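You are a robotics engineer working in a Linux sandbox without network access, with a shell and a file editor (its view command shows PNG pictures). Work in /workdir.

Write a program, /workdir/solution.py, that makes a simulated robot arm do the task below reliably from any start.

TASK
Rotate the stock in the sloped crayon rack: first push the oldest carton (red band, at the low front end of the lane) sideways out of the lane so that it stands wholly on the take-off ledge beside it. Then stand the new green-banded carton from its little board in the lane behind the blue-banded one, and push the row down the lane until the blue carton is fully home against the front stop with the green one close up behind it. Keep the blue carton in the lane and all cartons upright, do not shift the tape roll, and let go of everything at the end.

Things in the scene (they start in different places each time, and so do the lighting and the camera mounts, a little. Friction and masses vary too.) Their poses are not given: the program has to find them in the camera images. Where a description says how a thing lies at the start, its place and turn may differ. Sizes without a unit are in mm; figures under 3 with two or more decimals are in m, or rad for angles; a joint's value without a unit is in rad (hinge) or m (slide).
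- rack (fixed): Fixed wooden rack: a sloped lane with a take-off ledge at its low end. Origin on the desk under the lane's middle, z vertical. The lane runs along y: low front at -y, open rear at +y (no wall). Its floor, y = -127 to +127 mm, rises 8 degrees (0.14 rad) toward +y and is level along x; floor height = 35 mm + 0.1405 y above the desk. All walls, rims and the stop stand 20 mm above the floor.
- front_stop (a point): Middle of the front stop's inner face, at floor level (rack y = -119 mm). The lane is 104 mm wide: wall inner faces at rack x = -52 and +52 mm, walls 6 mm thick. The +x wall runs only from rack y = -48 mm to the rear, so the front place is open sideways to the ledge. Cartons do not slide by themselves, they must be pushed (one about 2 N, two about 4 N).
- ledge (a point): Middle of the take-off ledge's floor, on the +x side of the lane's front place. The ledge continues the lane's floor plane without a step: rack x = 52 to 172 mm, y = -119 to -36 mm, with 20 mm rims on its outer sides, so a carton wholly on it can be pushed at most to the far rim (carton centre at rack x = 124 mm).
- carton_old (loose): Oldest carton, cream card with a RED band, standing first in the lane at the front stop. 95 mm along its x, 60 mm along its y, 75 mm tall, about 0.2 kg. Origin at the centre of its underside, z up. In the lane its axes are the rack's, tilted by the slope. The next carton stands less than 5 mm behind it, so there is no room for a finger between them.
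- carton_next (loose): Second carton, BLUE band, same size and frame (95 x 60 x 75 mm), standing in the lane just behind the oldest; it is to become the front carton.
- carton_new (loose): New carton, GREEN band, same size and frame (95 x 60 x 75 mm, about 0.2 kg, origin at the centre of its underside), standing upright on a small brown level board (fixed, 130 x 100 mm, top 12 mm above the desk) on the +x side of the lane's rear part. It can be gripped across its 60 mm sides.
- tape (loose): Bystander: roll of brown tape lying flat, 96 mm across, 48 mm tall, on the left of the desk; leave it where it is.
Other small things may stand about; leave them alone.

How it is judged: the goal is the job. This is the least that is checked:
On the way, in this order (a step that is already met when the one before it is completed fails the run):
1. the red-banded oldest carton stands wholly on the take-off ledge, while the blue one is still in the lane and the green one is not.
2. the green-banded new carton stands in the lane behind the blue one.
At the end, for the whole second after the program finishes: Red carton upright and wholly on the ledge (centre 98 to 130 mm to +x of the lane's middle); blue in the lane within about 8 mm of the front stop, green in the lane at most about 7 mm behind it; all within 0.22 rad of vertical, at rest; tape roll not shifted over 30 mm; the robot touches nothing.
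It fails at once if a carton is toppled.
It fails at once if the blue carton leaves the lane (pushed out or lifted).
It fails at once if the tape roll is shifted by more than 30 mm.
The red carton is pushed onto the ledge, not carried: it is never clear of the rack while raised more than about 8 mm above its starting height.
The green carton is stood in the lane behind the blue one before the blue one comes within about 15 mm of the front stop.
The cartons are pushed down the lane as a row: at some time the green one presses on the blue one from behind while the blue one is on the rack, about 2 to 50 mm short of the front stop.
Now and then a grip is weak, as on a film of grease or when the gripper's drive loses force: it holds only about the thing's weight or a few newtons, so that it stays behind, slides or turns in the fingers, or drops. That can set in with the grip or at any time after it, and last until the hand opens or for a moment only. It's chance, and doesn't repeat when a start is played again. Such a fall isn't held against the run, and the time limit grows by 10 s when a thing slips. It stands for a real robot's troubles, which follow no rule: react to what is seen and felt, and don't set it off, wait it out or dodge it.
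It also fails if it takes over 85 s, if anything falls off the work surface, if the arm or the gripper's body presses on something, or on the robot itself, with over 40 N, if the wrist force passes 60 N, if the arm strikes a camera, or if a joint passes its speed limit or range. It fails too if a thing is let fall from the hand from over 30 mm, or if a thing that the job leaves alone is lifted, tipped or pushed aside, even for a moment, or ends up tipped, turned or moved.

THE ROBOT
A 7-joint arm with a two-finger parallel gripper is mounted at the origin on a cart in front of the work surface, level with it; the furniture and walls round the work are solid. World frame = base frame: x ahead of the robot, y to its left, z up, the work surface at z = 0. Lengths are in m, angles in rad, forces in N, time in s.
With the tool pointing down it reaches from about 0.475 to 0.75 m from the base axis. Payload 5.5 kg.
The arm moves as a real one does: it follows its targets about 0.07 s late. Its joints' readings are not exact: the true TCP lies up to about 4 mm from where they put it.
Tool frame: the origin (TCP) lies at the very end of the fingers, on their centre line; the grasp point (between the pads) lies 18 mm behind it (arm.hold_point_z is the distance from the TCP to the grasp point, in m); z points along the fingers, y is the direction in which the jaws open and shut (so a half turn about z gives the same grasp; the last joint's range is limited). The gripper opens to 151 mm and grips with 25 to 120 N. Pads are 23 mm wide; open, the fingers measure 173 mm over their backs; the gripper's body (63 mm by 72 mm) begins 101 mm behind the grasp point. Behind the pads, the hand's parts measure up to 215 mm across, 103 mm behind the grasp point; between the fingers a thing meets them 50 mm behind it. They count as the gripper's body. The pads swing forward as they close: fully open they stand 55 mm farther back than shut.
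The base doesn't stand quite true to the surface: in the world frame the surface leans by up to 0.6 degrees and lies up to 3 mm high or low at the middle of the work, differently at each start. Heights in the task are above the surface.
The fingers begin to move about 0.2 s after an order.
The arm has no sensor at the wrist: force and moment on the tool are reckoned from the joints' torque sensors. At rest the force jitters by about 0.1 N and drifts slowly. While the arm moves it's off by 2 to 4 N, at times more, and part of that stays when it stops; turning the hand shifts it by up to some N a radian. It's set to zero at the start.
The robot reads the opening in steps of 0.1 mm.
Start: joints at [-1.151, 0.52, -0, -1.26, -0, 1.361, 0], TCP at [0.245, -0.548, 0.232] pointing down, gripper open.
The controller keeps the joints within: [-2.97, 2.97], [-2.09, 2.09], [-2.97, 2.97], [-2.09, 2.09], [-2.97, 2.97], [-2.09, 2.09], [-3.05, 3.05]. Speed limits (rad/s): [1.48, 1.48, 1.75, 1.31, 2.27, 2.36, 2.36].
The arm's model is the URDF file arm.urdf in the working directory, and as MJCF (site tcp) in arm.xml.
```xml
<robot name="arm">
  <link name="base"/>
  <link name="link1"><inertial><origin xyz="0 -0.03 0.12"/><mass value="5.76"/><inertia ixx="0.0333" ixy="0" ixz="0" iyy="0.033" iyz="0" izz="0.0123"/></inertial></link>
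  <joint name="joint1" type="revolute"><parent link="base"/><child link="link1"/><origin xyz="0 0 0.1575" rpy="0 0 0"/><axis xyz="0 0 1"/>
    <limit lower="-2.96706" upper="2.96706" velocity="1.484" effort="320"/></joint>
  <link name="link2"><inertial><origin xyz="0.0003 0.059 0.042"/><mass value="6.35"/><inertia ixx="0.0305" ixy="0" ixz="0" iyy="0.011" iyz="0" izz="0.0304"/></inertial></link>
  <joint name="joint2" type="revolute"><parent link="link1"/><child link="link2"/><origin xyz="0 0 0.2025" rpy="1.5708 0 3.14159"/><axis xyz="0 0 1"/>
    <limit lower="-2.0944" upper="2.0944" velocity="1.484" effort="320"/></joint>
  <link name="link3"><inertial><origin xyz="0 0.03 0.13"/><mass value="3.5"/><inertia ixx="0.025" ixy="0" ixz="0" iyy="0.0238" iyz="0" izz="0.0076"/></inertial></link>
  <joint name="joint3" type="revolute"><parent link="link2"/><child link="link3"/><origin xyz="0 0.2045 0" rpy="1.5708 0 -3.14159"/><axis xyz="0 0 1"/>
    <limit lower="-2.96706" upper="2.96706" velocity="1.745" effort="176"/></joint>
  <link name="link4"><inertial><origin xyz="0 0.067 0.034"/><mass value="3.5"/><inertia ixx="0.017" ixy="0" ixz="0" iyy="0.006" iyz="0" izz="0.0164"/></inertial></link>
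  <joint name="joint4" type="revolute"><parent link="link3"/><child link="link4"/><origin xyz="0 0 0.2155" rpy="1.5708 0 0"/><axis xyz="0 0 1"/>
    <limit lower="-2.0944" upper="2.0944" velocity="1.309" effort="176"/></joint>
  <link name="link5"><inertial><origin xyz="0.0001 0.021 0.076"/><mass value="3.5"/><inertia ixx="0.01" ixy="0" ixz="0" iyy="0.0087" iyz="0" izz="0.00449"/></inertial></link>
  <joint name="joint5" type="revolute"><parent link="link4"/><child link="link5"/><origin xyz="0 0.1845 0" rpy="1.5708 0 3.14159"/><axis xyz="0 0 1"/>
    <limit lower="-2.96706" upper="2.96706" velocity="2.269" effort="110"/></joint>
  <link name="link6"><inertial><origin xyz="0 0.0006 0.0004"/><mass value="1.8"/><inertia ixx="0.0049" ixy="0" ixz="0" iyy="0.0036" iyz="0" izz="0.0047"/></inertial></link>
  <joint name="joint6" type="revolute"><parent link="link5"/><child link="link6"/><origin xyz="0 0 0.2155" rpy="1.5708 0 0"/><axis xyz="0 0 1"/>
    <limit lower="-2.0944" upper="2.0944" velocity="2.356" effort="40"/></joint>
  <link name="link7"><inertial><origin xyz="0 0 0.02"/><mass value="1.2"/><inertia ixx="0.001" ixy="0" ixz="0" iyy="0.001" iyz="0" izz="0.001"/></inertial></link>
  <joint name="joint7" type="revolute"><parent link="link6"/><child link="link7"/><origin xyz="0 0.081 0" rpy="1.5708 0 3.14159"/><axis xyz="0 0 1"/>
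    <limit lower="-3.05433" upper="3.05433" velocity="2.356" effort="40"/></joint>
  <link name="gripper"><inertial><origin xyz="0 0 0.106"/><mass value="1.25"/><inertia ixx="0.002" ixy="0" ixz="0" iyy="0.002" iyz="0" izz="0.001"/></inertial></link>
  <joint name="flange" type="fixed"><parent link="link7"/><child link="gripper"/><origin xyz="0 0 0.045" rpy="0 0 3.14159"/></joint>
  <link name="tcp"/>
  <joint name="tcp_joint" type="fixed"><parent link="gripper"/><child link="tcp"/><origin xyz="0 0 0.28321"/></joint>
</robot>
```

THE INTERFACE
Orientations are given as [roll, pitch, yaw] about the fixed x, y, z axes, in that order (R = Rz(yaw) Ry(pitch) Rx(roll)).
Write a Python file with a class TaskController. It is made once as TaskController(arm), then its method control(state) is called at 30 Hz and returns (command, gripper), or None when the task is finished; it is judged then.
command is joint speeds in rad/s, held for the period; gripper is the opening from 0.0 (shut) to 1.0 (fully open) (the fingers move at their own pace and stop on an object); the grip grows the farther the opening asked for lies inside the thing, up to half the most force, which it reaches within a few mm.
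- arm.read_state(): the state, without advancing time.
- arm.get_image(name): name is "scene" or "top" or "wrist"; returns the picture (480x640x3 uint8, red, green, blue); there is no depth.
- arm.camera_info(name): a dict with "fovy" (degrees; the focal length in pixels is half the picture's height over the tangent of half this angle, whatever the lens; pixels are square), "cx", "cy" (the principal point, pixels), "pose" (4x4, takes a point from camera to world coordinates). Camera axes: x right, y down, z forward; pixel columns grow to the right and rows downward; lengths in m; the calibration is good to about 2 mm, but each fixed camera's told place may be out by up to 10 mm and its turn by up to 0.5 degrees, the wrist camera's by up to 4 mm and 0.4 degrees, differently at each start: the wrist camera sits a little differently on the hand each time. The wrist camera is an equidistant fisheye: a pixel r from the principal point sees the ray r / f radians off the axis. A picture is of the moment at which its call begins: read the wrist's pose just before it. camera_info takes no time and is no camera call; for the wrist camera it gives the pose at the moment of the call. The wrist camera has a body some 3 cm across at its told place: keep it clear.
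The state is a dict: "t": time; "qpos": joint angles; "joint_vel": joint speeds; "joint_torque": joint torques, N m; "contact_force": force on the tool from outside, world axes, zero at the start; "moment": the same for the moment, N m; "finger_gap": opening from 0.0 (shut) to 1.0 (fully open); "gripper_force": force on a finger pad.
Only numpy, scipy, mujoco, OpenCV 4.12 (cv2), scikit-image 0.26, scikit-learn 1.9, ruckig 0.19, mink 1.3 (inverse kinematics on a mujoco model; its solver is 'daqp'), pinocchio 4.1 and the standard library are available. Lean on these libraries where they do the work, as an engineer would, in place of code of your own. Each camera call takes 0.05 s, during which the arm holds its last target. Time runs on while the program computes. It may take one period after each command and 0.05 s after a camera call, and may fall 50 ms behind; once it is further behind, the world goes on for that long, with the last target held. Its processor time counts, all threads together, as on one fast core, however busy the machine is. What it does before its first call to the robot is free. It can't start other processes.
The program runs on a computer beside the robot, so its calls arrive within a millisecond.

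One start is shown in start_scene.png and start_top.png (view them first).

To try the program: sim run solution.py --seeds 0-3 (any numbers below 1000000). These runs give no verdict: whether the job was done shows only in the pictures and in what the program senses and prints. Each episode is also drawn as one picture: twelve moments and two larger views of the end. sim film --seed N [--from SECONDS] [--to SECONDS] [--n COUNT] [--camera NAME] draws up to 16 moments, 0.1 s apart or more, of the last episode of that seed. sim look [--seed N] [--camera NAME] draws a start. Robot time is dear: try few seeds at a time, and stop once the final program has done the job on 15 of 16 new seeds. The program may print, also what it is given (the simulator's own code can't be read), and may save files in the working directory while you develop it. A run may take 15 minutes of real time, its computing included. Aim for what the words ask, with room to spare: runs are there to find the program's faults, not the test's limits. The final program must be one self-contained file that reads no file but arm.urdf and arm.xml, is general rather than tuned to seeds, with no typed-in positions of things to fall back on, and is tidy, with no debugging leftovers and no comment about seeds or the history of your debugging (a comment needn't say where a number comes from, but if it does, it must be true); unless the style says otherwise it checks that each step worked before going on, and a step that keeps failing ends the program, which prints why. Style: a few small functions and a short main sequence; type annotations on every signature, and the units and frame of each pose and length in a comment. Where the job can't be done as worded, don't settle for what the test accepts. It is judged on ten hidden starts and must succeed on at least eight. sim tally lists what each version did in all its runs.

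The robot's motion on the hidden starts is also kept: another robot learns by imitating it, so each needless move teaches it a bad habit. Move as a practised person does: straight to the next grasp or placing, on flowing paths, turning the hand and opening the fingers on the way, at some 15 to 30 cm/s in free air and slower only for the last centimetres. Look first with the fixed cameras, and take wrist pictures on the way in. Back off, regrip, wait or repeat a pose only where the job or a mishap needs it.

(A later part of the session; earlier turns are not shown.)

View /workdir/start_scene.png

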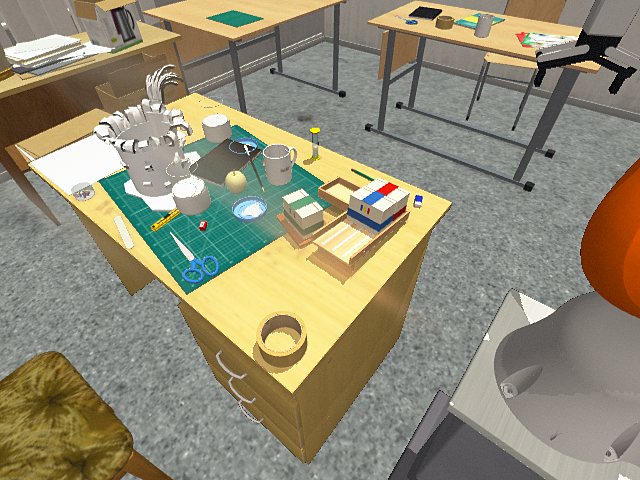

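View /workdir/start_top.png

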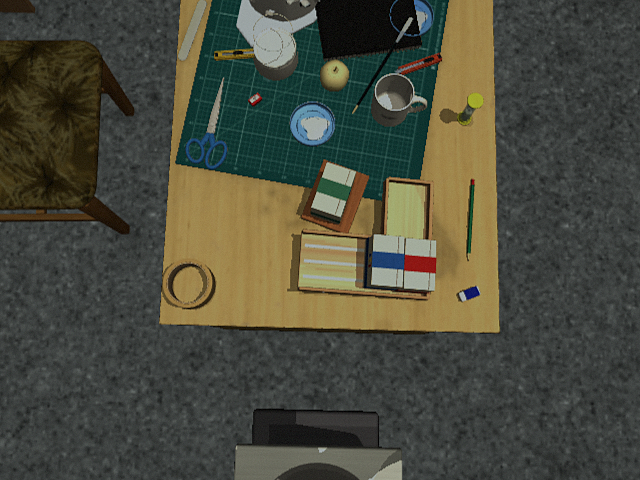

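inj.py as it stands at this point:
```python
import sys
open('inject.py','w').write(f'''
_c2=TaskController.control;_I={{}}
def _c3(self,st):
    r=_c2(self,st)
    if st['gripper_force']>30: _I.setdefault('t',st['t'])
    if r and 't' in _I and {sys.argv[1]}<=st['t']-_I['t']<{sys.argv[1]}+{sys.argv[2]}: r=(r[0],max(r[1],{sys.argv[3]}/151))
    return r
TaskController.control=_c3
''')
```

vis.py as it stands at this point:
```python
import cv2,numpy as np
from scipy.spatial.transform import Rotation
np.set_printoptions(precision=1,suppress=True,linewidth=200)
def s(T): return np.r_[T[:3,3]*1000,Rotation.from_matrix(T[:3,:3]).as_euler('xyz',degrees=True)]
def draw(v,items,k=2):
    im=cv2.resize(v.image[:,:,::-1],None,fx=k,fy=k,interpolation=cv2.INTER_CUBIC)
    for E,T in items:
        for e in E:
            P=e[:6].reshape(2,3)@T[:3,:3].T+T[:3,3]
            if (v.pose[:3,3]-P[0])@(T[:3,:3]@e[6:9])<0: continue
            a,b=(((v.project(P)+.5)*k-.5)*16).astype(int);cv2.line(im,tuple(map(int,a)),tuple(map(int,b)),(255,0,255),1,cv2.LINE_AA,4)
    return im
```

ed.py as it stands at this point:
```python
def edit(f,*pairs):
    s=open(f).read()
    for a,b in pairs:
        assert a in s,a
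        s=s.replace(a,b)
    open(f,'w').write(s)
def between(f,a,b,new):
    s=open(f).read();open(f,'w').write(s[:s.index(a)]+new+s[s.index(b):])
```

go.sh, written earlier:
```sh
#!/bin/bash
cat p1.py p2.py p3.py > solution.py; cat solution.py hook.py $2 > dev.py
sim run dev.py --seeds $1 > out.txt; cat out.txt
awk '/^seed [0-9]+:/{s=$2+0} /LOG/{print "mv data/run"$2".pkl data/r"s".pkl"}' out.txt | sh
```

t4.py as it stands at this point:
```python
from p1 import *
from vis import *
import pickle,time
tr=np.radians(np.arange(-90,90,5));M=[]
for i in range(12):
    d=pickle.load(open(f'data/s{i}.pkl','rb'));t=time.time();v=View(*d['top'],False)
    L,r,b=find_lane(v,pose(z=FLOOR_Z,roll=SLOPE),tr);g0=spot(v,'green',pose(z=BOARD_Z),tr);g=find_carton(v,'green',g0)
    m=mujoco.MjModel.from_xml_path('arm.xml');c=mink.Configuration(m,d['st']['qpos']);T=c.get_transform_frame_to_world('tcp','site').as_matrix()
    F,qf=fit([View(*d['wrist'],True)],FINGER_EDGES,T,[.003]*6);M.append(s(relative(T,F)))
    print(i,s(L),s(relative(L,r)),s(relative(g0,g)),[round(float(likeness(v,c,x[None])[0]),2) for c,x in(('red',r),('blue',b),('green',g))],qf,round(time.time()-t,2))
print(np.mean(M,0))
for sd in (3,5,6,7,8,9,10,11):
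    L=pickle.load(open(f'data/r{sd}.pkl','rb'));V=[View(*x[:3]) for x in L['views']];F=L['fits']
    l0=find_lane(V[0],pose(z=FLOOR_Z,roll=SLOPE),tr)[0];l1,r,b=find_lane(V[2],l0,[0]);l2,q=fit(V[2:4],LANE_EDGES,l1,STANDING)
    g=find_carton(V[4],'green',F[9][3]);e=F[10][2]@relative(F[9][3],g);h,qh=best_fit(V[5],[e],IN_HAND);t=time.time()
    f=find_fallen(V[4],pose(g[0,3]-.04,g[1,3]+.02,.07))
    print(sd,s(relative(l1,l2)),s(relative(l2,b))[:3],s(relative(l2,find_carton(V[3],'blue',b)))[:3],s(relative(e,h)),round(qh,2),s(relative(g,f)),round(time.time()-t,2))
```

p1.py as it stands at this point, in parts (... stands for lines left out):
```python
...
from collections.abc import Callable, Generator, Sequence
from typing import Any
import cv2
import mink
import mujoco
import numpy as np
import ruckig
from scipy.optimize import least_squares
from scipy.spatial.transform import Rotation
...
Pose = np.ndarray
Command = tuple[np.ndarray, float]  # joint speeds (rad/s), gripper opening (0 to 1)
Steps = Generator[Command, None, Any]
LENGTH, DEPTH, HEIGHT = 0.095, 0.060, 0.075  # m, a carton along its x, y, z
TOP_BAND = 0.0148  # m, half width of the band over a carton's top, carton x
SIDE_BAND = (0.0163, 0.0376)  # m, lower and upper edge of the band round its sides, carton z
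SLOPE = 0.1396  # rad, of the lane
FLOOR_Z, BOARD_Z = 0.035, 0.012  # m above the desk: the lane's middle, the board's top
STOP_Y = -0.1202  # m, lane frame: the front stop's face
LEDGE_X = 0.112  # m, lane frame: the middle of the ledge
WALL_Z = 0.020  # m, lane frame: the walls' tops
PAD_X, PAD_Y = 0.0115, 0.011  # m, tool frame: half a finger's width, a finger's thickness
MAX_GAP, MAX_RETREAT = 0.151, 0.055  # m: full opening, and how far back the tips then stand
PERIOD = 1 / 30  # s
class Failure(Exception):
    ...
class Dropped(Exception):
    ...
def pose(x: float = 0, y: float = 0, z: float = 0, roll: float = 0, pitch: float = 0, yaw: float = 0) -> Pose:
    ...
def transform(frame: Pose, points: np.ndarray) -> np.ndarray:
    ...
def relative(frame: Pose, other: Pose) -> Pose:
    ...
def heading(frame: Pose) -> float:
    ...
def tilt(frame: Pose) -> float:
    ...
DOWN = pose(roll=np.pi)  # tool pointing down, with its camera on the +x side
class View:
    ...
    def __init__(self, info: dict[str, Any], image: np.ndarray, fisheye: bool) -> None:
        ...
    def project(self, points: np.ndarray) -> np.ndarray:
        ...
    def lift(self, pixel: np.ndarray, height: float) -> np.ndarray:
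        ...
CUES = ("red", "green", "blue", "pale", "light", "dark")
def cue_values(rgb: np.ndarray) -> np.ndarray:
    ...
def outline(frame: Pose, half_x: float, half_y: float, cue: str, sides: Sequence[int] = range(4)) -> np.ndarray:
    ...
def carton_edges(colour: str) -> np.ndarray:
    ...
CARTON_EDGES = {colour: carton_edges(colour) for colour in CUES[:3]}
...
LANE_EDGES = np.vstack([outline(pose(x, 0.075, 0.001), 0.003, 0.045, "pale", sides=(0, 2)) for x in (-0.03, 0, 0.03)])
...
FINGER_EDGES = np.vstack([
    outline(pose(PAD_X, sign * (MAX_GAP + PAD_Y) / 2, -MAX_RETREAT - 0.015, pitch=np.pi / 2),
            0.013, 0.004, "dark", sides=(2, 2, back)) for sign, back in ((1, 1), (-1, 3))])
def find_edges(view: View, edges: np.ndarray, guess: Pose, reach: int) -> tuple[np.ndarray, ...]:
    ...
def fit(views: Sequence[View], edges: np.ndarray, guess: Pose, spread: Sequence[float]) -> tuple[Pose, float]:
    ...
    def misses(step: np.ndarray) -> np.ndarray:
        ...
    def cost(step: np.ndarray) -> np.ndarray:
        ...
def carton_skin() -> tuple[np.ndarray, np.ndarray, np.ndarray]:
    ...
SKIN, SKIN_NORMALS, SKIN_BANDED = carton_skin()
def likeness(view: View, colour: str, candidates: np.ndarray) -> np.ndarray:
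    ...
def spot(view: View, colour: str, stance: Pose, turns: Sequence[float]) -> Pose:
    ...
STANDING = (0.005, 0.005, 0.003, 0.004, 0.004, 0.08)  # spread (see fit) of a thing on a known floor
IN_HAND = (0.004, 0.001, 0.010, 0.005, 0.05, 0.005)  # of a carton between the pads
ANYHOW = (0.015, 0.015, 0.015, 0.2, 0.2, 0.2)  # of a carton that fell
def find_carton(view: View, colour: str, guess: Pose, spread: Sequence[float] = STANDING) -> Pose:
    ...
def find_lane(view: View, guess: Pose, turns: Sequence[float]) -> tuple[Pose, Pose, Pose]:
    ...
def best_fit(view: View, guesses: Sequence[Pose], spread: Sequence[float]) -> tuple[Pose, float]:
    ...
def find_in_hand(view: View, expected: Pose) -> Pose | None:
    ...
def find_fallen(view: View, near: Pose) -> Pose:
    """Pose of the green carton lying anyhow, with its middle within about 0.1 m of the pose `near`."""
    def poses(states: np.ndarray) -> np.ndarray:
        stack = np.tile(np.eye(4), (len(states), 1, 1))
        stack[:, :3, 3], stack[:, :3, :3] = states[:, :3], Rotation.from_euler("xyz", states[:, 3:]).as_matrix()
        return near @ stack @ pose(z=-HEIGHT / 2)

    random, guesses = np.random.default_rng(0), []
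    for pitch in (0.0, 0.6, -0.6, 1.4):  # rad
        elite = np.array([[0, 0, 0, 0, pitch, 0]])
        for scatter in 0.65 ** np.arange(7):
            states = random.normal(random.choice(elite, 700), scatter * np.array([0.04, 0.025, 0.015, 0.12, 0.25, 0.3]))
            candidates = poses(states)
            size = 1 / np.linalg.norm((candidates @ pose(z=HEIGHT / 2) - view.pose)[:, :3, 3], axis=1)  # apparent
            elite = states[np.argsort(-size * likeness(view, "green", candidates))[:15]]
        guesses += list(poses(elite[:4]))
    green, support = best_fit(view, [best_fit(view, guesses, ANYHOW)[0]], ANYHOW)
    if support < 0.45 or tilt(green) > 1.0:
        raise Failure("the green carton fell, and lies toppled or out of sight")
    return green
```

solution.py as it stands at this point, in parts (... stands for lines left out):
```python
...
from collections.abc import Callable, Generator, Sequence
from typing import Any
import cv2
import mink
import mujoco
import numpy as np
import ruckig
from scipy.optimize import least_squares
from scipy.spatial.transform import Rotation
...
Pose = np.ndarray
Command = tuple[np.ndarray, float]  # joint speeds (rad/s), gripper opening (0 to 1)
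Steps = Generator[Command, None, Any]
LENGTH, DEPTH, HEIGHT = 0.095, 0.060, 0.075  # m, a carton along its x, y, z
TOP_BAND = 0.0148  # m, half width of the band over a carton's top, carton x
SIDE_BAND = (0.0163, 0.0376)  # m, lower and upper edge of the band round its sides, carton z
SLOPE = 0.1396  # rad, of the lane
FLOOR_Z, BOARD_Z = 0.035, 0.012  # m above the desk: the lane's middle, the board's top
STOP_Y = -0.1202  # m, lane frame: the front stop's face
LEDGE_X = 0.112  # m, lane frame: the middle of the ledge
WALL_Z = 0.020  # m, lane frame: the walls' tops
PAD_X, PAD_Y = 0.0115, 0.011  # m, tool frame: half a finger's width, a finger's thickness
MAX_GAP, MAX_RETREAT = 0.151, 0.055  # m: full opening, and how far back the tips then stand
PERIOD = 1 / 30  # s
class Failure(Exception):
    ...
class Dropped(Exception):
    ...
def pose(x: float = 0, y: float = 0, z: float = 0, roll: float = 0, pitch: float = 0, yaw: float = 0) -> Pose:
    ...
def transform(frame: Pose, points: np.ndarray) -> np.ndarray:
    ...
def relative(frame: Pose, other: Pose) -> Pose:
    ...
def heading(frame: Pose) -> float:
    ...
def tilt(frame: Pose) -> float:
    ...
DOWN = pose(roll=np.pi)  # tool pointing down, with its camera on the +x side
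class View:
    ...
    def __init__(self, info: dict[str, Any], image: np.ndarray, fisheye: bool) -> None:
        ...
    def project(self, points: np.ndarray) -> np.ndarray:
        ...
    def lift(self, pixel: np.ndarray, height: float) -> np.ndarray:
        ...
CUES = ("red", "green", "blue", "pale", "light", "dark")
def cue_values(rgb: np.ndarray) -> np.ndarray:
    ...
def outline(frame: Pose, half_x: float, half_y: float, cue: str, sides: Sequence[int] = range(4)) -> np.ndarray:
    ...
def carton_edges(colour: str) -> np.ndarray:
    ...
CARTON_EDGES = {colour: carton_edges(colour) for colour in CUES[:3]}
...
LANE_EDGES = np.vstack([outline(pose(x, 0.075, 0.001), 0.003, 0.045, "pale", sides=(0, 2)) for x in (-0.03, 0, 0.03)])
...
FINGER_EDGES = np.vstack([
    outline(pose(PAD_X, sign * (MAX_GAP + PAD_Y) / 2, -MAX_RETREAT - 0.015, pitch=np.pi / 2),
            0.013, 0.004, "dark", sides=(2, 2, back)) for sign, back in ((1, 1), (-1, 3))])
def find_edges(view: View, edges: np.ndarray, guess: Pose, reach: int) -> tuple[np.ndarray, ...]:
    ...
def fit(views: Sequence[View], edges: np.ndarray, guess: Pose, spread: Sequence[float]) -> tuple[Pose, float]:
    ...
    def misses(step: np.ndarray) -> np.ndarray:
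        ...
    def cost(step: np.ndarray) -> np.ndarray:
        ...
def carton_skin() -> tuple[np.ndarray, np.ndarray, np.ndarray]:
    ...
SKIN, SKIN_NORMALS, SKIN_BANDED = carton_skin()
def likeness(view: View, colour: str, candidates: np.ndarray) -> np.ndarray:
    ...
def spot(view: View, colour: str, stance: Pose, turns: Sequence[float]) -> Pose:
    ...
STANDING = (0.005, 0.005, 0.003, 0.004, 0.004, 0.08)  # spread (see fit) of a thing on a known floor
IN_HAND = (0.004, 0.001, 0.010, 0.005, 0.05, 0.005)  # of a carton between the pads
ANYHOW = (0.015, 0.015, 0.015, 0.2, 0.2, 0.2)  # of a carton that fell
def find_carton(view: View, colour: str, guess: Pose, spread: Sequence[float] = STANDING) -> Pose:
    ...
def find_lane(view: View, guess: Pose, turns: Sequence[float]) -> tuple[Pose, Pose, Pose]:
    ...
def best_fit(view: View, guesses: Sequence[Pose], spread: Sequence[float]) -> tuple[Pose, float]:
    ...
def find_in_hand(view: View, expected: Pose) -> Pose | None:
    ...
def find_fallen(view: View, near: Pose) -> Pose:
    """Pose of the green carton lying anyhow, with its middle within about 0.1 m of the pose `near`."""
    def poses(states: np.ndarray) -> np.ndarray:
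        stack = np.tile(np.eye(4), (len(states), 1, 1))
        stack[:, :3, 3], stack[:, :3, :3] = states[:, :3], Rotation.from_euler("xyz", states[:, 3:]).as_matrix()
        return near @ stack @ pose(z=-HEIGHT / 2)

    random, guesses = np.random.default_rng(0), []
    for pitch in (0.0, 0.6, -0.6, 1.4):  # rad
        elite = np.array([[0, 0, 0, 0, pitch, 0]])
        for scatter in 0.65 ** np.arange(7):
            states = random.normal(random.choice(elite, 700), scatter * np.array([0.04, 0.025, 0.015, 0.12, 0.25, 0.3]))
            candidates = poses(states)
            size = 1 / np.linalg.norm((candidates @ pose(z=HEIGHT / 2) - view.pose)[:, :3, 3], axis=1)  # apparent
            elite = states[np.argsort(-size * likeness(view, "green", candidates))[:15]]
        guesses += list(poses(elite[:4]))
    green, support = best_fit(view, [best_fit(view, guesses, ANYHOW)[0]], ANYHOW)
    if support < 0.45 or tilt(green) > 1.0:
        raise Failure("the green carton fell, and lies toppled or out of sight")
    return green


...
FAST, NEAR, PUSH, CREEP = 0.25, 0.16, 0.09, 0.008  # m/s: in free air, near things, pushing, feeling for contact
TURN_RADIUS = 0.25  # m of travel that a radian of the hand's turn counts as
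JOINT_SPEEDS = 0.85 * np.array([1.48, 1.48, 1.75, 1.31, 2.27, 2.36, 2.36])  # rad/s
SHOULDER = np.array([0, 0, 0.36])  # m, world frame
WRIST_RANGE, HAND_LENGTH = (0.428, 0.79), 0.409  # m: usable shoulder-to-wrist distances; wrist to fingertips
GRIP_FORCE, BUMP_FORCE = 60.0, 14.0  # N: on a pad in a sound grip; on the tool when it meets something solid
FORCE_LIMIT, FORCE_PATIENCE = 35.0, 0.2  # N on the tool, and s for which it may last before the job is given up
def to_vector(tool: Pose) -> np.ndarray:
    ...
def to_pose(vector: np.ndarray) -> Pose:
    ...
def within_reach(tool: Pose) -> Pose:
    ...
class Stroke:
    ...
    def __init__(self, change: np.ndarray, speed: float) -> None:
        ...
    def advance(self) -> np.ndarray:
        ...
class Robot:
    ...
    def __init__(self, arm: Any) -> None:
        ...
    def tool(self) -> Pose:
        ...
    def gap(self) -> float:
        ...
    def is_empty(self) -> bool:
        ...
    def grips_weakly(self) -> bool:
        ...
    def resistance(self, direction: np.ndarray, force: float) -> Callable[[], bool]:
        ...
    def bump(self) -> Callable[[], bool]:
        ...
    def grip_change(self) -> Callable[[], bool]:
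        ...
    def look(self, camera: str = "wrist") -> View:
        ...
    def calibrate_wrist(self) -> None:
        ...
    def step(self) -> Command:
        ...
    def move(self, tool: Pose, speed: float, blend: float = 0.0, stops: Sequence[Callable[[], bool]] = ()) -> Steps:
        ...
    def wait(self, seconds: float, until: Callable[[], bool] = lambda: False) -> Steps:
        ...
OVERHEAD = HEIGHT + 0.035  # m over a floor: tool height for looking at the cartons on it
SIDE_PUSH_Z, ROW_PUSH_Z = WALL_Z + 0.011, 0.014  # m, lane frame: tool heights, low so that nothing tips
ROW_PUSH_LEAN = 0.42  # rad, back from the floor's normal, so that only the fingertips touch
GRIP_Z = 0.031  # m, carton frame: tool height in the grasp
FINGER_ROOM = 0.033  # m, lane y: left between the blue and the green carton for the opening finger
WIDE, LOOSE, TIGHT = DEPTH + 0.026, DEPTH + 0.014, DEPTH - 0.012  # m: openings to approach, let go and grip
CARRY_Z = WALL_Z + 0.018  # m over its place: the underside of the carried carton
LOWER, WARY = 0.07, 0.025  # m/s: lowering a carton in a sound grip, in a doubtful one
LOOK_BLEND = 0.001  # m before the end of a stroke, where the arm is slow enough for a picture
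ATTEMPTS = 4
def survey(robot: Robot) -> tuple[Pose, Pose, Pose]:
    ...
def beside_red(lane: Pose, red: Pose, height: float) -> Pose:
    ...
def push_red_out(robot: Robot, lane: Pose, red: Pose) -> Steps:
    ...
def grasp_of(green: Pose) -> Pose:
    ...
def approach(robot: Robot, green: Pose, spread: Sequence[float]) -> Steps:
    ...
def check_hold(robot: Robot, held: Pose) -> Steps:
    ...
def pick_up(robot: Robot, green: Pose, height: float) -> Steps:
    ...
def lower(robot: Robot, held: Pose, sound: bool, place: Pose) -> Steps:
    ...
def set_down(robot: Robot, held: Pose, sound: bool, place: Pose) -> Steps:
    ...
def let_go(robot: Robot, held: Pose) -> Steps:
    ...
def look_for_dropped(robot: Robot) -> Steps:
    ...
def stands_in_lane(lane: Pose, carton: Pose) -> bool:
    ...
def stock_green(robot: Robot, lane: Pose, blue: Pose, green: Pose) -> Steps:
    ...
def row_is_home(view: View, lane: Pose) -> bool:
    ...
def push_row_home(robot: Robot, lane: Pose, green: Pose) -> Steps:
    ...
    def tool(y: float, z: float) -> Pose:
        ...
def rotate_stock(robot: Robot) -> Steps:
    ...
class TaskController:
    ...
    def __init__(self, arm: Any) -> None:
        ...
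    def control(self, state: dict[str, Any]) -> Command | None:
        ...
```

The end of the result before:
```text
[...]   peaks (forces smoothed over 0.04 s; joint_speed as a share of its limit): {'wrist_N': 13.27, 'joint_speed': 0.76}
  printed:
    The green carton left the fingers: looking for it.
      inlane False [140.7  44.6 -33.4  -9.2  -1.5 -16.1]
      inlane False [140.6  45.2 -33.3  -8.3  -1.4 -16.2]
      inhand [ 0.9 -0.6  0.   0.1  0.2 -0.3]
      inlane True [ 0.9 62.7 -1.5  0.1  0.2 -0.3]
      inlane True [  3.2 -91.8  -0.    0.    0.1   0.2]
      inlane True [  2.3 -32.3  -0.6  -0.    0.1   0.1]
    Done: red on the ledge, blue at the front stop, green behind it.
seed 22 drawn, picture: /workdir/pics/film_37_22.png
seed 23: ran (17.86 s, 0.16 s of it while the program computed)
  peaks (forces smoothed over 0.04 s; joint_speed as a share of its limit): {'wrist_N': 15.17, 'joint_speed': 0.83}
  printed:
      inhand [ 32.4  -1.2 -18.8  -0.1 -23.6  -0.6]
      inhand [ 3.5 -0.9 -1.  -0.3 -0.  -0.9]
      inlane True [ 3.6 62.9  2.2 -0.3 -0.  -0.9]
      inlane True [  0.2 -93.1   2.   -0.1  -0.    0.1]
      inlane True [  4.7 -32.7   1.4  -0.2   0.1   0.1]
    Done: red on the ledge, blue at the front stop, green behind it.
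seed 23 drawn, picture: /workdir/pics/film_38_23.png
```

```bash
cd /workdir; (python3 inj.py .72 0.4 66; ./go.sh 24 inject.py;python3 inj.py .82 0.4 66; ./go.sh 25 inject.py; python3 inj.py .92 0.4 66; ./go.sh 26 inject.py;python3 inj.py 1.08 0.4 66; ./go.sh 27 inject.py) | grep -v 'LOG\|^1 run'
python3 -c "
import cv2,glob,numpy as np
I=[cv2.imread(sorted(glob.glob(f'pics/film_*_{s}.png'))[-1])[675:] for s in (24,25,26,27)]
cv2.imwrite('pics/a.png',np.vstack([np.hstack(I[:2]),np.hstack(I[2:])]))"
```

View /workdir/pics/a.png

```text
seed 24: ran (21.22 s, 0.45 s of it while the program computed)
  peaks (forces smoothed over 0.04 s; joint_speed as a share of its limit): {'wrist_N': 11.3, 'joint_speed': 0.71}
  printed:
    The green carton left the fingers: looking for it.
      inlane False [124.9  78.8 -36.4  -8.4  -3.9 -20.9]
      inlane False [124.1  79.3 -36.6  -7.5  -2.8 -21. ]
      inhand [-0.1 -0.5 -0.4  0.2  0.6  0.1]
      inlane True [-0.  62.9 -2.7  0.2  0.6  0.1]
      inlane True [ -2.2 -93.   -2.3   0.1  -0.   -0.2]
      inlane True [  2.2 -32.3  -1.8   0.2  -0.1  -0.3]
    Done: red on the ledge, blue at the front stop, green behind it.
seed 24 drawn, picture: /workdir/pics/film_39_24.png
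seed 25: ran (33.78 s, 3.27 s of it while the program computed)
  peaks (forces smoothed over 0.04 s; joint_speed as a share of its limit): {'wrist_N': 18.82, 'joint_speed': 0.77}
  printed:
    The green carton left the fingers: looking for it.
      inlane False [136.6  94.3 -21.6  -6.1   9.7  23.5]
      inlane False [136.3 109.   -9.3   3.5  11.5  21.4]
      inhand False
    The grip is weak: setting the green carton down to grip it anew.
      inhand False
      inhand False
    The green carton left the fingers: looking for it.
      inlane False [136.1 108.3 -16.   -0.7   8.4  20.7]
      inlane False [130.  115.5 -10.6   6.3  14.2  19.8]
      inhand False
    The grip is weak: setting the green carton down to grip it anew.
      inhand False
      inhand False
    The green carton left the fingers: looking for it.
      inlane False [135.  113.  -17.8  -1.7   7.9  18.9]
      inlane False [128.  121.9 -10.2   6.3  14.6  17.7]
      inhand False
    The grip is weak: setting the green carton down to grip it anew.
      inhand False
      inhand False
    The green carton left the fingers: looking for it.
      inlane False [134.6 118.9 -19.2  -2.1   7.   17.1]
      inlane False [128.1 127.6 -12.8   5.6  13.2  16. ]
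    Stopped: the green carton could not be stood in the lane.
seed 25 drawn, picture: /workdir/pics/film_40_25.png
seed 26: ran (21.27 s, 0.74 s of it while the program computed)
  peaks (forces smoothed over 0.04 s; joint_speed as a share of its limit): {'wrist_N': 38.65, 'joint_speed': 0.73}
  printed:
      inhand False
      inhand False
    The green carton left the fingers: looking for it.
      inlane False [ 23.4  59.2  10.9   1.7 -14.5  -6. ]
      inlane False [ 22.8  59.3   8.2   1.6 -13.8  -6.1]
      inhand [-0.3 -0.6 -0.5  0.2  0.  -0. ]
      inlane True [-0.3 62.5 -1.5  0.2  0.  -0. ]
      inlane True [ -2.3 -93.   -0.8  -0.    0.   -0.3]
      inlane True [ -0.3 -32.7  -1.1   0.1   0.1  -0.2]
    Done: red on the ledge, blue at the front stop, green behind it.
seed 26 drawn, picture: /workdir/pics/film_41_26.png
seed 27: ran (17.74 s, 0.11 s of it while the program computed)
  peaks (forces smoothed over 0.04 s; joint_speed as a share of its limit): {'wrist_N': 21.06, 'joint_speed': 0.69}
  printed:
      inhand [ 14.3  -0.3 -27.2   0.1 -13.4   0.2]
      inhand [ 0.5 -0.9 -0.4  0.2 -0.3  0.1]
      inlane True [ 0.4 63.1  1.   0.2 -0.3  0.1]
      inlane True [ -0.8 -92.4   0.7  -0.   -0.   -0.1]
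      inlane True [  0.6 -31.9   0.7   0.1  -0.   -0.1]
    Done: red on the ledge, blue at the front stop, green behind it.
seed 27 drawn, picture: /workdir/pics/film_42_27.png
```

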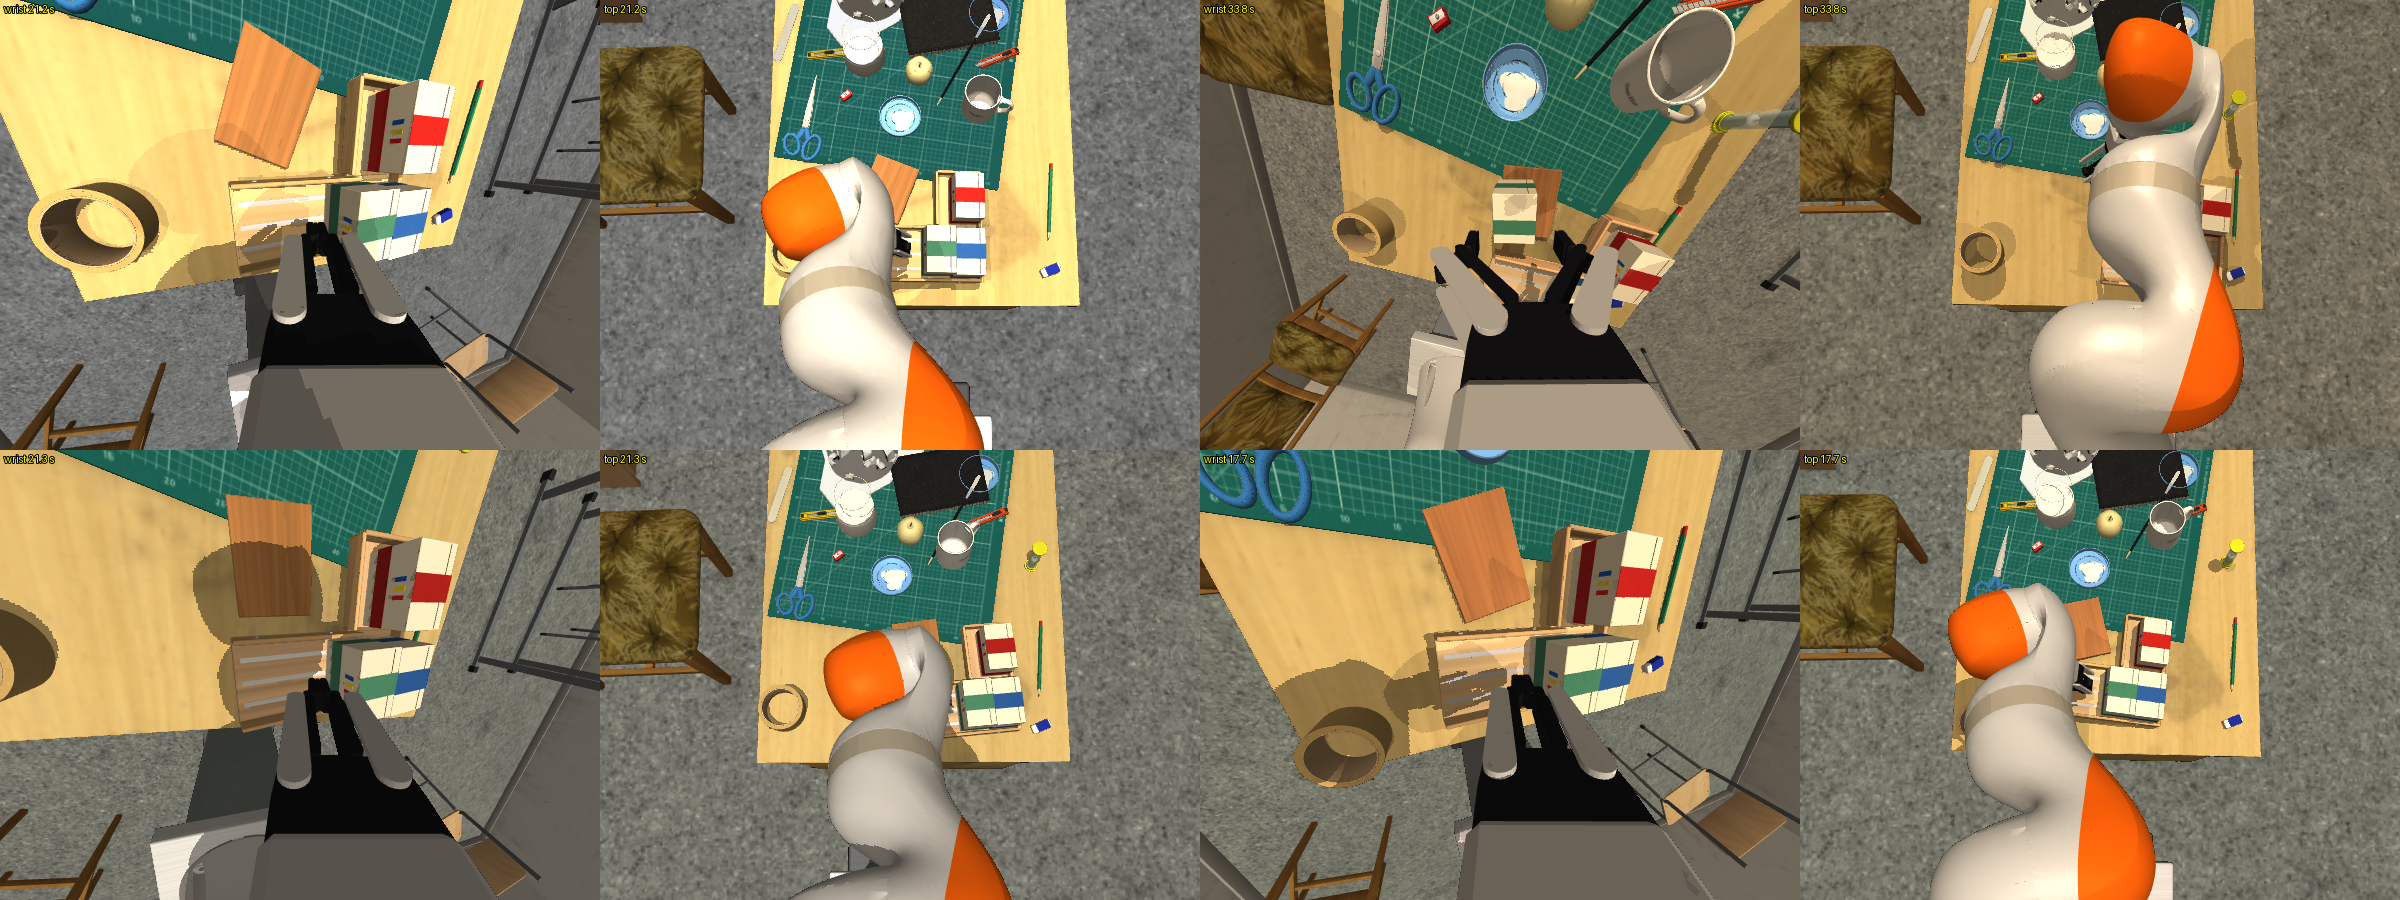

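```bash
cd /workdir; sed -i 's/for pitch in (0.0, 0.6, -0.6, 1.4):/for pitch in (0.0, 0.6, -0.6, 1.5, -1.5):/' p1.py; cat > t6.py <<'E'
import p1
from p1 import *
from vis import *
import pickle,collections
bf=p1.best_fit;R=[]
def b(v,g,sp):
    r=bf(v,g,sp);R.append((g,r));return r
p1.best_fit=b
for sd in (20,22,24,25,26):
    L=pickle.load(open(f'data/r{sd}.pkl','rb'));c=collections.Counter(f[0] for f in L['fits'])
    for k in [k for k in c if c[k]>15]:
        x=L['views'][k];v=View(*x[:3]);T=x[4]
        try: find_fallen(v,pose(*T[:2,3],.07,yaw=heading(T)))
        except Failure: print('fail',end=' ')
        print(sd,k,s(R[-1][1][0]),round(R[-1][1][1],2),likeness(v,'green',np.array([R[-1][1][0],*R[-2][0][::4]]))*100,[round(f[4],2) for f in L['fits'] if f[0]==k+1][:1])
E
python3 t6.py
```

```text
20 7 [477.9   3.2  43.    7.3  -0.2   3.9] 0.93 [ 80.9 100.  100.   99.9 100.  100. ] [np.float64(0.66)]
22 6 [602.5 -39.5   7.4  -1.5   0.7 -11.3] 1.0 [99.3 98.3 99.3 99.5 98.9 95.6] [np.float64(1.0)]
24 6 [600.4  72.8  11.1  -0.8  -1.1 -20.4] 1.0 [100.  100.   99.3  97.9  97.7  95.4] [np.float64(1.0)]
25 6 [608.  -35.5  29.3   1.4   6.4  21.2] 0.59 [43.8 73.3 55.3 77.4 95.  80.9] [np.float64(0.55)]
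25 13 [608.4 -22.5  36.8   6.9   5.4  18.2] 0.64 [36.3 69.5 62.6 67.4 99.9 80.1] [np.float64(0.5)]
25 20 [607.6 -17.4  35.7   6.    5.1  16.4] 0.62 [ 37.4  69.7  65.1  84.9 100.   79.3] [np.float64(0.52)]
25 27 [607.2 -10.8  35.4   6.1   4.7  14.5] 0.62 [ 37.4  60.4  55.6  66.7 100.   79. ] [np.float64(0.52)]
26 8 [496.9 -45.7  52.6   9.8 -13.3  -1.5] 0.98 [85.9 92.6 99.1 90.9 96.3 93.8] [np.float64(0.95)]
```

```bash
cd /workdir; python3 - <<'E'
from ed import *
edit('p1.py',('(0.0, 0.6, -0.6, 1.5, -1.5)','(0.0, 0.3, -0.3, 0.7, -0.7)'),
('if support < 0.45 or tilt(green) > 1.0:','if support * likeness(view, "green", green[None])[0] < 0.45 or tilt(green) > 1.0:'),
('"""Pose of the green carton lying anyhow, with','"""Pose of the fallen green carton, upright or leaning, with'))
E
cat p1.py p2.py p3.py > solution.py; python3 t6.py | cut -c1-70; wc -l solution.py; awk 'length>120{print FNR": "length}' solution.py; sed -n '/-- motion/,$p' solution.py
```

```text
20 7 [477.9   3.2  43.    7.3  -0.2   3.9] 0.93 [ 80.9 100.  100.  100
22 6 [602.5 -39.5   7.4  -1.5   0.7 -11.3] 1.0 [ 99.3  98.3 100.  100.
24 6 [600.4  72.8  11.1  -0.8  -1.1 -20.4] 1.0 [100.  100.  100.  100.
fail 25 6 [659.9  -0.5 -24.8   9.7 -37.2  15.6] 0.65 [67.8 73.3 52.1 7
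fail 25 13 [608.2 -22.6  36.7   6.8   5.5  18.2] 0.64 [36.1 69.5 70.3 
fail 25 20 [611.9 -22.7 -26.    0.5 -16.6  16.8] 0.5 [ 68.3  69.7  71.
fail 25 27 [607.9 -11.   35.2   5.8   4.2  14.5] 0.62 [38.2 60.4 70.3 
26 8 [496.9 -45.7  52.6   9.8 -13.3  -1.5] 0.98 [ 85.9  92.6 100.   99
678 solution.py
# ---------------------------------------------------------------- motion

FAST, NEAR, PUSH, CREEP = 0.25, 0.16, 0.09, 0.008  # m/s: in free air, near things, pushing, feeling for contact
TURN_RADIUS = 0.25  # m of travel that a radian of the hand's turn counts as
JOINT_SPEEDS = 0.85 * np.array([1.48, 1.48, 1.75, 1.31, 2.27, 2.36, 2.36])  # rad/s
SHOULDER = np.array([0, 0, 0.36])  # m, world frame
WRIST_RANGE, HAND_LENGTH = (0.428, 0.79), 0.409  # m: usable shoulder-to-wrist distances; wrist to fingertips
GRIP_FORCE, BUMP_FORCE = 60.0, 14.0  # N: on a pad in a sound grip; on the tool when it meets something solid
FORCE_LIMIT, FORCE_PATIENCE = 35.0, 0.2  # N on the tool, and s for which it may last before the job is given up


def to_vector(tool: Pose) -> np.ndarray:
    """A tool pose as position (m) and rotation vector away from DOWN (rad), world axes."""
    return np.append(tool[:3, 3], Rotation.from_matrix(tool[:3, :3] @ DOWN[:3, :3].T).as_rotvec())


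def to_pose(vector: np.ndarray) -> Pose:
    """Inverse of to_vector."""
    tool = pose(*vector[:3])
    tool[:3, :3] = Rotation.from_rotvec(vector[3:]).as_matrix() @ DOWN[:3, :3]
    return tool


def within_reach(tool: Pose) -> Pose:
    """The tool pose, leant about the jaws' axis no more than it takes to bring the wrist into its range."""
    for lean in sorted(np.linspace(-0.6, 0.6, 121), key=abs):
        leant = tool @ pose(pitch=lean)
        if WRIST_RANGE[0] < np.linalg.norm(leant[:3, 3] - HAND_LENGTH * leant[:3, 2] - SHOULDER) < WRIST_RANGE[1]:
            return leant
    raise Failure("a carton is out of reach")


class Stroke:
    """A straight, jerk-limited change of the tool vector. Strokes that overlap in time add up to a rounded path."""

    def __init__(self, change: np.ndarray, speed: float) -> None:
        self.change, self.time = change, 0.0
        self.length = max(np.linalg.norm(change[:3]), TURN_RADIUS * np.linalg.norm(change[3:]), 1e-5)  # m
        self.left = self.length  # m
        plan = ruckig.InputParameter(1)
        plan.current_position, plan.target_position = [self.length], [0.0]
        plan.max_velocity, plan.max_acceleration, plan.max_jerk = [speed], [0.8], [6.0]
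        self.profile = ruckig.Trajectory(1)
        ruckig.Ruckig(1).calculate(plan, self.profile)

    def advance(self) -> np.ndarray:
        """Go on by one period; returns the change that is still to come."""
        self.time += PERIOD
        self.left = self.profile.at_time(self.time)[0][0] if self.time < self.profile.duration else 0.0
        return self.change * self.left / self.length


class Robot:
    """The arm, its gripper and its cameras. Methods that take time yield one command per period."""

    def __init__(self, arm: Any) -> None:
        model = mujoco.MjModel.from_xml_path("arm.xml")
        self.tool_task = mink.FrameTask("tcp", "site", position_cost=1.0, orientation_cost=0.2)
        self.elbow_task = mink.PostureTask(model, cost=[0, 0, 0.02, 0, 0, 0, 0], gain=0.1)
        self.elbow_task.set_target(np.zeros(7))
        self.limits = [mink.ConfigurationLimit(model, gain=0.3, min_distance_from_limits=0.025),
                       mink.VelocityLimit(model, {f"joint{i + 1}": top for i, top in enumerate(JOINT_SPEEDS)})]
        self.arm, self.state = arm, arm.read_state()
        self.ordered, self.measured = (mink.Configuration(model, self.state["qpos"]) for _ in range(2))
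        self.goal = to_vector(self.tool())  # where the strokes under way end
        self.strokes: list[Stroke] = []
        self.opening = MAX_GAP  # m, ordered
        self.strained = 0.0  # s for which the force has been over its limit
        self.mount_fix = np.eye(4)  # the wrist camera's true pose in the frame of its told pose

    def tool(self) -> Pose:
        """The tool's pose according to the joints."""
        self.measured.update(self.state["qpos"])
        return self.measured.get_transform_frame_to_world("tcp", "site").as_matrix()

    def gap(self) -> float:
        """The opening between the pads (m)."""
        return self.state["finger_gap"] * MAX_GAP

    def is_empty(self) -> bool:
        """Whether the fingers have closed farther than a carton would let them."""
        return self.gap() < DEPTH - 0.004

    def grips_weakly(self) -> bool:
        """Whether the pads press far more lightly than ordered."""
        return self.state["gripper_force"] < 0.75 * GRIP_FORCE

    def resistance(self, direction: np.ndarray, force: float) -> Callable[[], bool]:
        """A test of whether the force against a world direction has grown by `force` N from now."""
        before = self.state["contact_force"]
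        return lambda: (before - self.state["contact_force"]) @ direction > force

    def bump(self) -> Callable[[], bool]:
        """A test of whether the force on the tool has changed from now by more than free motion explains."""
        before = self.state["contact_force"]
        return lambda: np.linalg.norm(self.state["contact_force"] - before) > BUMP_FORCE

    def grip_change(self) -> Callable[[], bool]:
        """A test of whether the grip has slackened or tightened from now."""
        before = self.state["gripper_force"]
        return lambda: abs(self.state["gripper_force"] - before) > 0.25 * GRIP_FORCE or self.is_empty()

    def look(self, camera: str = "wrist") -> View:
        """Take a picture. The arm halts for it, so this belongs at the slow points of a path."""
        self.state = self.arm.read_state()
        view = View(self.arm.camera_info(camera), self.arm.get_image(camera), fisheye=camera == "wrist")
        if camera == "wrist":
            view.pose = view.pose @ self.mount_fix
        return view

    def calibrate_wrist(self) -> None:
        """Correct the wrist camera's mount from where it sees the fully open fingers."""
        view, tool = self.look(), self.tool()
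        seen, support = fit([view], FINGER_EDGES, tool, [0.003] * 6)
        if support > 0.6:
            self.mount_fix = relative(view.pose, tool @ relative(seen, view.pose))

    def step(self) -> Command:
        """The command for the next period."""
        self.strained = self.strained + PERIOD if np.linalg.norm(self.state["contact_force"]) > FORCE_LIMIT else 0.0
        if self.strained > FORCE_PATIENCE:
            raise Failure("the hand ran into something")
        target = to_pose(self.goal - sum(stroke.advance() for stroke in self.strokes))
        self.strokes = [stroke for stroke in self.strokes if stroke.left > 0]
        self.tool_task.set_target(mink.SE3.from_matrix(target))
        speeds = mink.solve_ik(self.ordered, [self.tool_task, self.elbow_task], PERIOD, "daqp",
                               damping=1e-6, limits=self.limits)
        self.ordered.integrate_inplace(speeds, PERIOD)
        return speeds, self.opening / MAX_GAP

    def move(self, tool: Pose, speed: float, blend: float = 0.0, stops: Sequence[Callable[[], bool]] = ()) -> Steps:
        """Head for a tool pose and hand over `blend` m short of it; halt and return True if one of `stops` holds."""
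        stroke = Stroke(to_vector(tool) - self.goal, speed)
        self.goal = to_vector(tool)
        self.strokes.append(stroke)
        while stroke.left > blend:
            if any(stop() for stop in stops):
                self.strokes, self.goal = [], to_vector(self.tool())  # the lagging arm must not press on
                return True
            yield self.step()
        return False

    def wait(self, seconds: float, until: Callable[[], bool] = lambda: False) -> Steps:
        """Let the strokes under way run on for a time, or until `until()` holds."""
        for _ in range(round(seconds / PERIOD)):
            if until():
                return
            yield self.step()


# ---------------------------------------------------------------- the job

OVERHEAD = HEIGHT + 0.035  # m over a floor: tool height for looking at the cartons on it
SIDE_PUSH_Z, ROW_PUSH_Z = WALL_Z + 0.011, 0.014  # m, lane frame: tool heights, low so that nothing tips
ROW_PUSH_LEAN = 0.42  # rad, back from the floor's normal, so that only the fingertips touch
GRIP_Z = 0.031  # m, carton frame: tool height in the grasp
FINGER_ROOM = 0.033  # m, lane y: left between the blue and the green carton for the opening finger
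WIDE, LOOSE, TIGHT = DEPTH + 0.026, DEPTH + 0.014, DEPTH - 0.012  # m: openings to approach, let go and grip
CARRY_Z = WALL_Z + 0.018  # m over its place: the underside of the carried carton
LOWER, WARY = 0.07, 0.025  # m/s: lowering a carton in a sound grip, in a doubtful one
LOOK_BLEND = 0.001  # m before the end of a stroke, where the arm is slow enough for a picture
ATTEMPTS = 4


def survey(robot: Robot) -> tuple[Pose, Pose, Pose]:
    """From the top camera: the lane's pose, then the red and the green carton's in the lane frame."""
    view, turns = robot.look("top"), np.radians(np.arange(-90, 90, 5))
    lane, red, _ = find_lane(view, pose(z=FLOOR_Z, roll=SLOPE), turns)
    green = find_carton(view, "green", spot(view, "green", pose(z=BOARD_Z), turns))
    return lane, relative(lane, red), relative(lane, green)


def beside_red(lane: Pose, red: Pose, height: float) -> Pose:
    """Tool pose just short of the red carton's near end, `height` m over the lane's floor."""
    x, y, _ = relative(lane, red)[:3, 3]
    tool = within_reach(lane @ pose(x - LENGTH / 2 - PAD_X - 0.012, y - 0.001, SIDE_PUSH_Z, pitch=-0.02) @ DOWN)
    return pose(*lane[:3, 2] * (height - SIDE_PUSH_Z)) @ tool


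def push_red_out(robot: Robot, lane: Pose, red: Pose) -> Steps:
    """Push the red carton onto the ledge with the shut fingers and rise; returns the picture that confirms it."""
    yield from robot.move(beside_red(lane, red, OVERHEAD), NEAR, blend=0.008)
    yield from robot.move(beside_red(lane, red, SIDE_PUSH_Z), NEAR, blend=0.010)
    ledge = lane @ pose(LEDGE_X, relative(lane, red)[1, 3] - 0.001)
    tip = ledge @ pose(-LENGTH / 2 - PAD_X, 0, SIDE_PUSH_Z, pitch=-0.02)
    for _ in range(ATTEMPTS):
        if (yield from robot.move(tip @ DOWN, PUSH, stops=[robot.bump()])):
            raise Failure("the red carton jams on its way to the ledge")
        view = robot.look()
        short = -relative(ledge, find_carton(view, "red", spot(view, "red", ledge, (-0.1, 0, 0.1))))[0, 3]  # m
        if short < 0.007:
            yield from robot.move(tip @ pose(x=-0.005) @ DOWN, NEAR, blend=0.0045)
            yield from robot.move(tip @ pose(x=-0.008, z=OVERHEAD - SIDE_PUSH_Z) @ DOWN, FAST, blend=0.032)
            return view
        tip = tip @ pose(x=short)
    raise Failure("the red carton does not get wholly onto the ledge")


def grasp_of(green: Pose) -> Pose:
    """Tool pose for gripping the green carton across its short side."""
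    return within_reach(green @ pose(z=GRIP_Z) @ DOWN)


def approach(robot: Robot, green: Pose, spread: Sequence[float]) -> Steps:
    """Bring the opening hand over the green carton; returns its pose as seen from there."""
    robot.opening = WIDE
    yield from robot.move(grasp_of(green) @ pose(z=GRIP_Z - OVERHEAD), FAST, LOOK_BLEND)
    return find_carton(robot.look(), "green", green, spread)


def check_hold(robot: Robot, held: Pose) -> Steps:
    """Return the green carton's tool-frame pose, last known as `held`, and whether the grip is sound."""
    if not robot.grips_weakly():
        view, expected = robot.look(), robot.tool() @ held
        green, support = best_fit(view, [expected], IN_HAND)
        shift = relative(expected, green)
        slide = np.linalg.norm((shift @ pose(z=HEIGHT))[:3, 3] - (0, 0, HEIGHT))  # m, of its top
        if support > 0.55 and slide < 0.006:
            return (held if slide < 0.002 and tilt(shift) < 0.04 else held @ shift), True
    yield from robot.wait(0.2)  # a falling carton blurs the picture
    if robot.is_empty():
        raise Dropped
    green = find_in_hand(robot.look(), robot.tool() @ held)
    return (held if green is None else relative(robot.tool(), green)), False


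def pick_up(robot: Robot, green: Pose, height: float) -> Steps:
    """Grip the green carton and lift its underside to a world height (m); returns what check_hold does."""
    grasp = grasp_of(green)
    if (yield from robot.move(grasp, NEAR, blend=0.002, stops=[robot.bump()])):
        raise Failure("there is no room for the fingers beside the green carton")
    robot.opening = TIGHT
    yield from robot.wait(0.6, until=lambda: not robot.grips_weakly())
    rise = max(height - green[2, 3] + LENGTH / 2 * np.sin(tilt(green)), 0.015)  # m
    yield from robot.move(pose(z=rise) @ grasp, FAST, blend=0.004, stops=[robot.grips_weakly])
    return (yield from check_hold(robot, relative(grasp, green)))


def lower(robot: Robot, held: Pose, sound: bool, place: Pose) -> Steps:
    """Lower the carton (`held`, tool frame) until it is felt to stand; returns False if the grip changes first."""
    slipping, to_tool = robot.grip_change(), np.linalg.inv(held)
    close = place @ pose(z=min(relative(place, to_pose(robot.goal) @ held)[2, 3], 0.003))
    if not (yield from robot.move(close @ to_tool, LOWER if sound else WARY, 0.001, stops=[slipping, robot.bump()])):
        touch = robot.resistance(-place[:3, 2], 4.0)
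        yield from robot.move(close @ pose(z=-0.009) @ to_tool, CREEP, stops=[slipping, touch])
    return not slipping()


def set_down(robot: Robot, held: Pose, sound: bool, place: Pose) -> Steps:
    """Carry the green carton (`held`, tool frame) over a place and stand it there; returns its tool-frame pose."""
    for _ in range(2 * ATTEMPTS):
        local = relative(place, to_pose(robot.goal) @ held)
        if np.hypot(*local[:2, 3]) > 0.003 or tilt(local) > 0.06:
            if local[2, 3] < WALL_Z + 0.008:
                yield from robot.move(pose(z=CARRY_Z - local[2, 3]) @ to_pose(robot.goal), NEAR, blend=0.005)
            over = place @ pose(z=CARRY_Z) @ np.linalg.inv(held)
            yield from robot.move(over, FAST, LOOK_BLEND, stops=[robot.is_empty, robot.bump()])
        elif (yield from lower(robot, held, sound, place)):
            return held
        held, still_sound = yield from check_hold(robot, held)
        sound = sound and still_sound
    raise Failure("the green carton keeps shifting in the fingers")


def let_go(robot: Robot, held: Pose) -> Steps:
    """Open the fingers; returns the pose in which the green carton (`held`, tool frame) is then seen."""
    robot.opening = LOOSE
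    yield from robot.wait(1.5, until=lambda: robot.gap() > LOOSE - 0.006)
    green = find_in_hand(robot.look(), robot.tool() @ held)
    if green is None:
        raise Dropped
    return green


def look_for_dropped(robot: Robot) -> Steps:
    """Rise from where the green carton was lost and return the pose in which it came to rest."""
    tool = robot.tool()
    below = pose(*tool[:2, 3], yaw=heading(tool))  # on the desk
    robot.opening = WIDE
    yield from robot.move(below @ pose(z=0.18) @ DOWN, FAST)
    return find_fallen(robot.look(), below @ pose(z=0.07))


def stands_in_lane(lane: Pose, carton: Pose) -> bool:
    """Whether a carton stands flat on the lane's floor, between its walls."""
    local = relative(lane, carton)
    return bool(np.all(np.abs(local[:3, 3]) < (0.009, 0.1, 0.007)) and tilt(local) < 0.1 and abs(heading(local)) < 0.2)


def stock_green(robot: Robot, lane: Pose, blue: Pose, green: Pose) -> Steps:
    """Stand the green carton behind the blue one, gripping it anew after a slip; returns its pose."""
    place = lane @ pose(y=relative(lane, blue)[1, 3] + DEPTH + FINGER_ROOM)
    board = green = yield from approach(robot, green, STANDING)
    for _ in range(ATTEMPTS):
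        try:
            held, sound = yield from pick_up(robot, green, place[2, 3] + CARRY_Z)
            if not sound:
                print("The grip is weak: setting the green carton down to grip it anew.")
            square = tilt(DOWN @ held) < 0.15  # held askew, it is first stood up on its board
            held = yield from set_down(robot, held, sound, green if not sound else place if square else board)
            green = yield from let_go(robot, held)
        except Dropped:
            print("The green carton left the fingers: looking for it.")
            green = yield from look_for_dropped(robot)
            if not stands_in_lane(lane, green):
                green = yield from approach(robot, green, ANYHOW)
        if stands_in_lane(lane, green):
            return green
    raise Failure("the green carton could not be stood in the lane")


def row_is_home(view: View, lane: Pose) -> bool:
    """Whether the blue carton stands at the front stop with the green one close behind it."""
    blue, green = (find_carton(view, colour, spot(view, colour, lane @ pose(y=STOP_Y + rank * DEPTH), [0.0]))
                   for colour, rank in (("blue", 0.5), ("green", 1.5)))
    gaps = relative(lane, blue)[1, 3] - STOP_Y - DEPTH / 2, relative(blue, green)[1, 3] - DEPTH  # m
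    return max(gaps) < 0.004 and stands_in_lane(lane, blue) and stands_in_lane(lane, green)


def push_row_home(robot: Robot, lane: Pose, green: Pose) -> Steps:
    """Hop behind the green carton, shutting the fingers, and push until the front stop is felt; then draw back."""
    def tool(y: float, z: float) -> Pose:
        """Tool pose with the leading fingertip, which gives a little, at lane y, z (m)."""
        return lane @ pose(0, y + PAD_Y * np.cos(ROW_PUSH_LEAN) - 0.002, z, roll=-ROW_PUSH_LEAN) @ DOWN

    rear = relative(lane, green)[1, 3] + DEPTH / 2  # m, lane y of the green carton's back
    home = STOP_Y + 2 * DEPTH  # m, the same when the row is home
    ahead, hop = -lane[:3, 1], HEIGHT + 0.018  # the push's world direction; m, lane z
    rise = max(hop - relative(lane, to_pose(robot.goal))[2, 3], 0)
    yield from robot.move(pose(*lane[:3, 2] * rise) @ to_pose(robot.goal), NEAR, blend=0.026)
    robot.opening = 0.0
    yield from robot.move(tool(rear + 0.020, hop), FAST, blend=0.045)
    yield from robot.wait(1.5, until=lambda: robot.gap() < 0.03)
    yield from robot.move(tool(rear + 0.009, ROW_PUSH_Z), NEAR, blend=0.008)
    for _ in range(ATTEMPTS):
        if not (yield from robot.move(tool(home, ROW_PUSH_Z), PUSH, 0.001, stops=[robot.bump()])):
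            yield from robot.move(tool(home - 0.012, ROW_PUSH_Z), CREEP, stops=[robot.resistance(ahead, 5.0)])
        yield from robot.move(pose(*lane[:3, :3] @ (0, 0.03, 0.03)) @ to_pose(robot.goal), NEAR)
        if row_is_home(robot.look(), lane):
            return
    raise Failure("the row does not go home against the front stop")


def rotate_stock(robot: Robot) -> Steps:
    """The main sequence."""
    lane, red_in_lane, green_in_lane = survey(robot)
    robot.calibrate_wrist()
    robot.opening = 0.0
    yield from robot.move(beside_red(lane, lane @ red_in_lane, OVERHEAD), FAST, LOOK_BLEND)
    before = robot.look()
    lane, red, blue = find_lane(before, lane, [0.0])
    after = yield from push_red_out(robot, lane, red)
    lane, _ = fit([before, after], LANE_EDGES, lane, STANDING)
    blue = find_carton(after, "blue", blue)
    green = yield from stock_green(robot, lane, blue, lane @ green_in_lane)
    yield from push_row_home(robot, lane, green)
    print("Done: red on the ledge, blue at the front stop, green behind it.")


class TaskController:
    """Runs the main sequence, one command per call."""

    def __init__(self, arm: Any) -> None:
        self.robot = Robot(arm)
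        self.steps = rotate_stock(self.robot)

    def control(self, state: dict[str, Any]) -> Command | None:
        self.robot.state = state
        try:
            return next(self.steps, None)
        except Failure as failure:
            print(f"Stopped: {failure}.")
            return None
```

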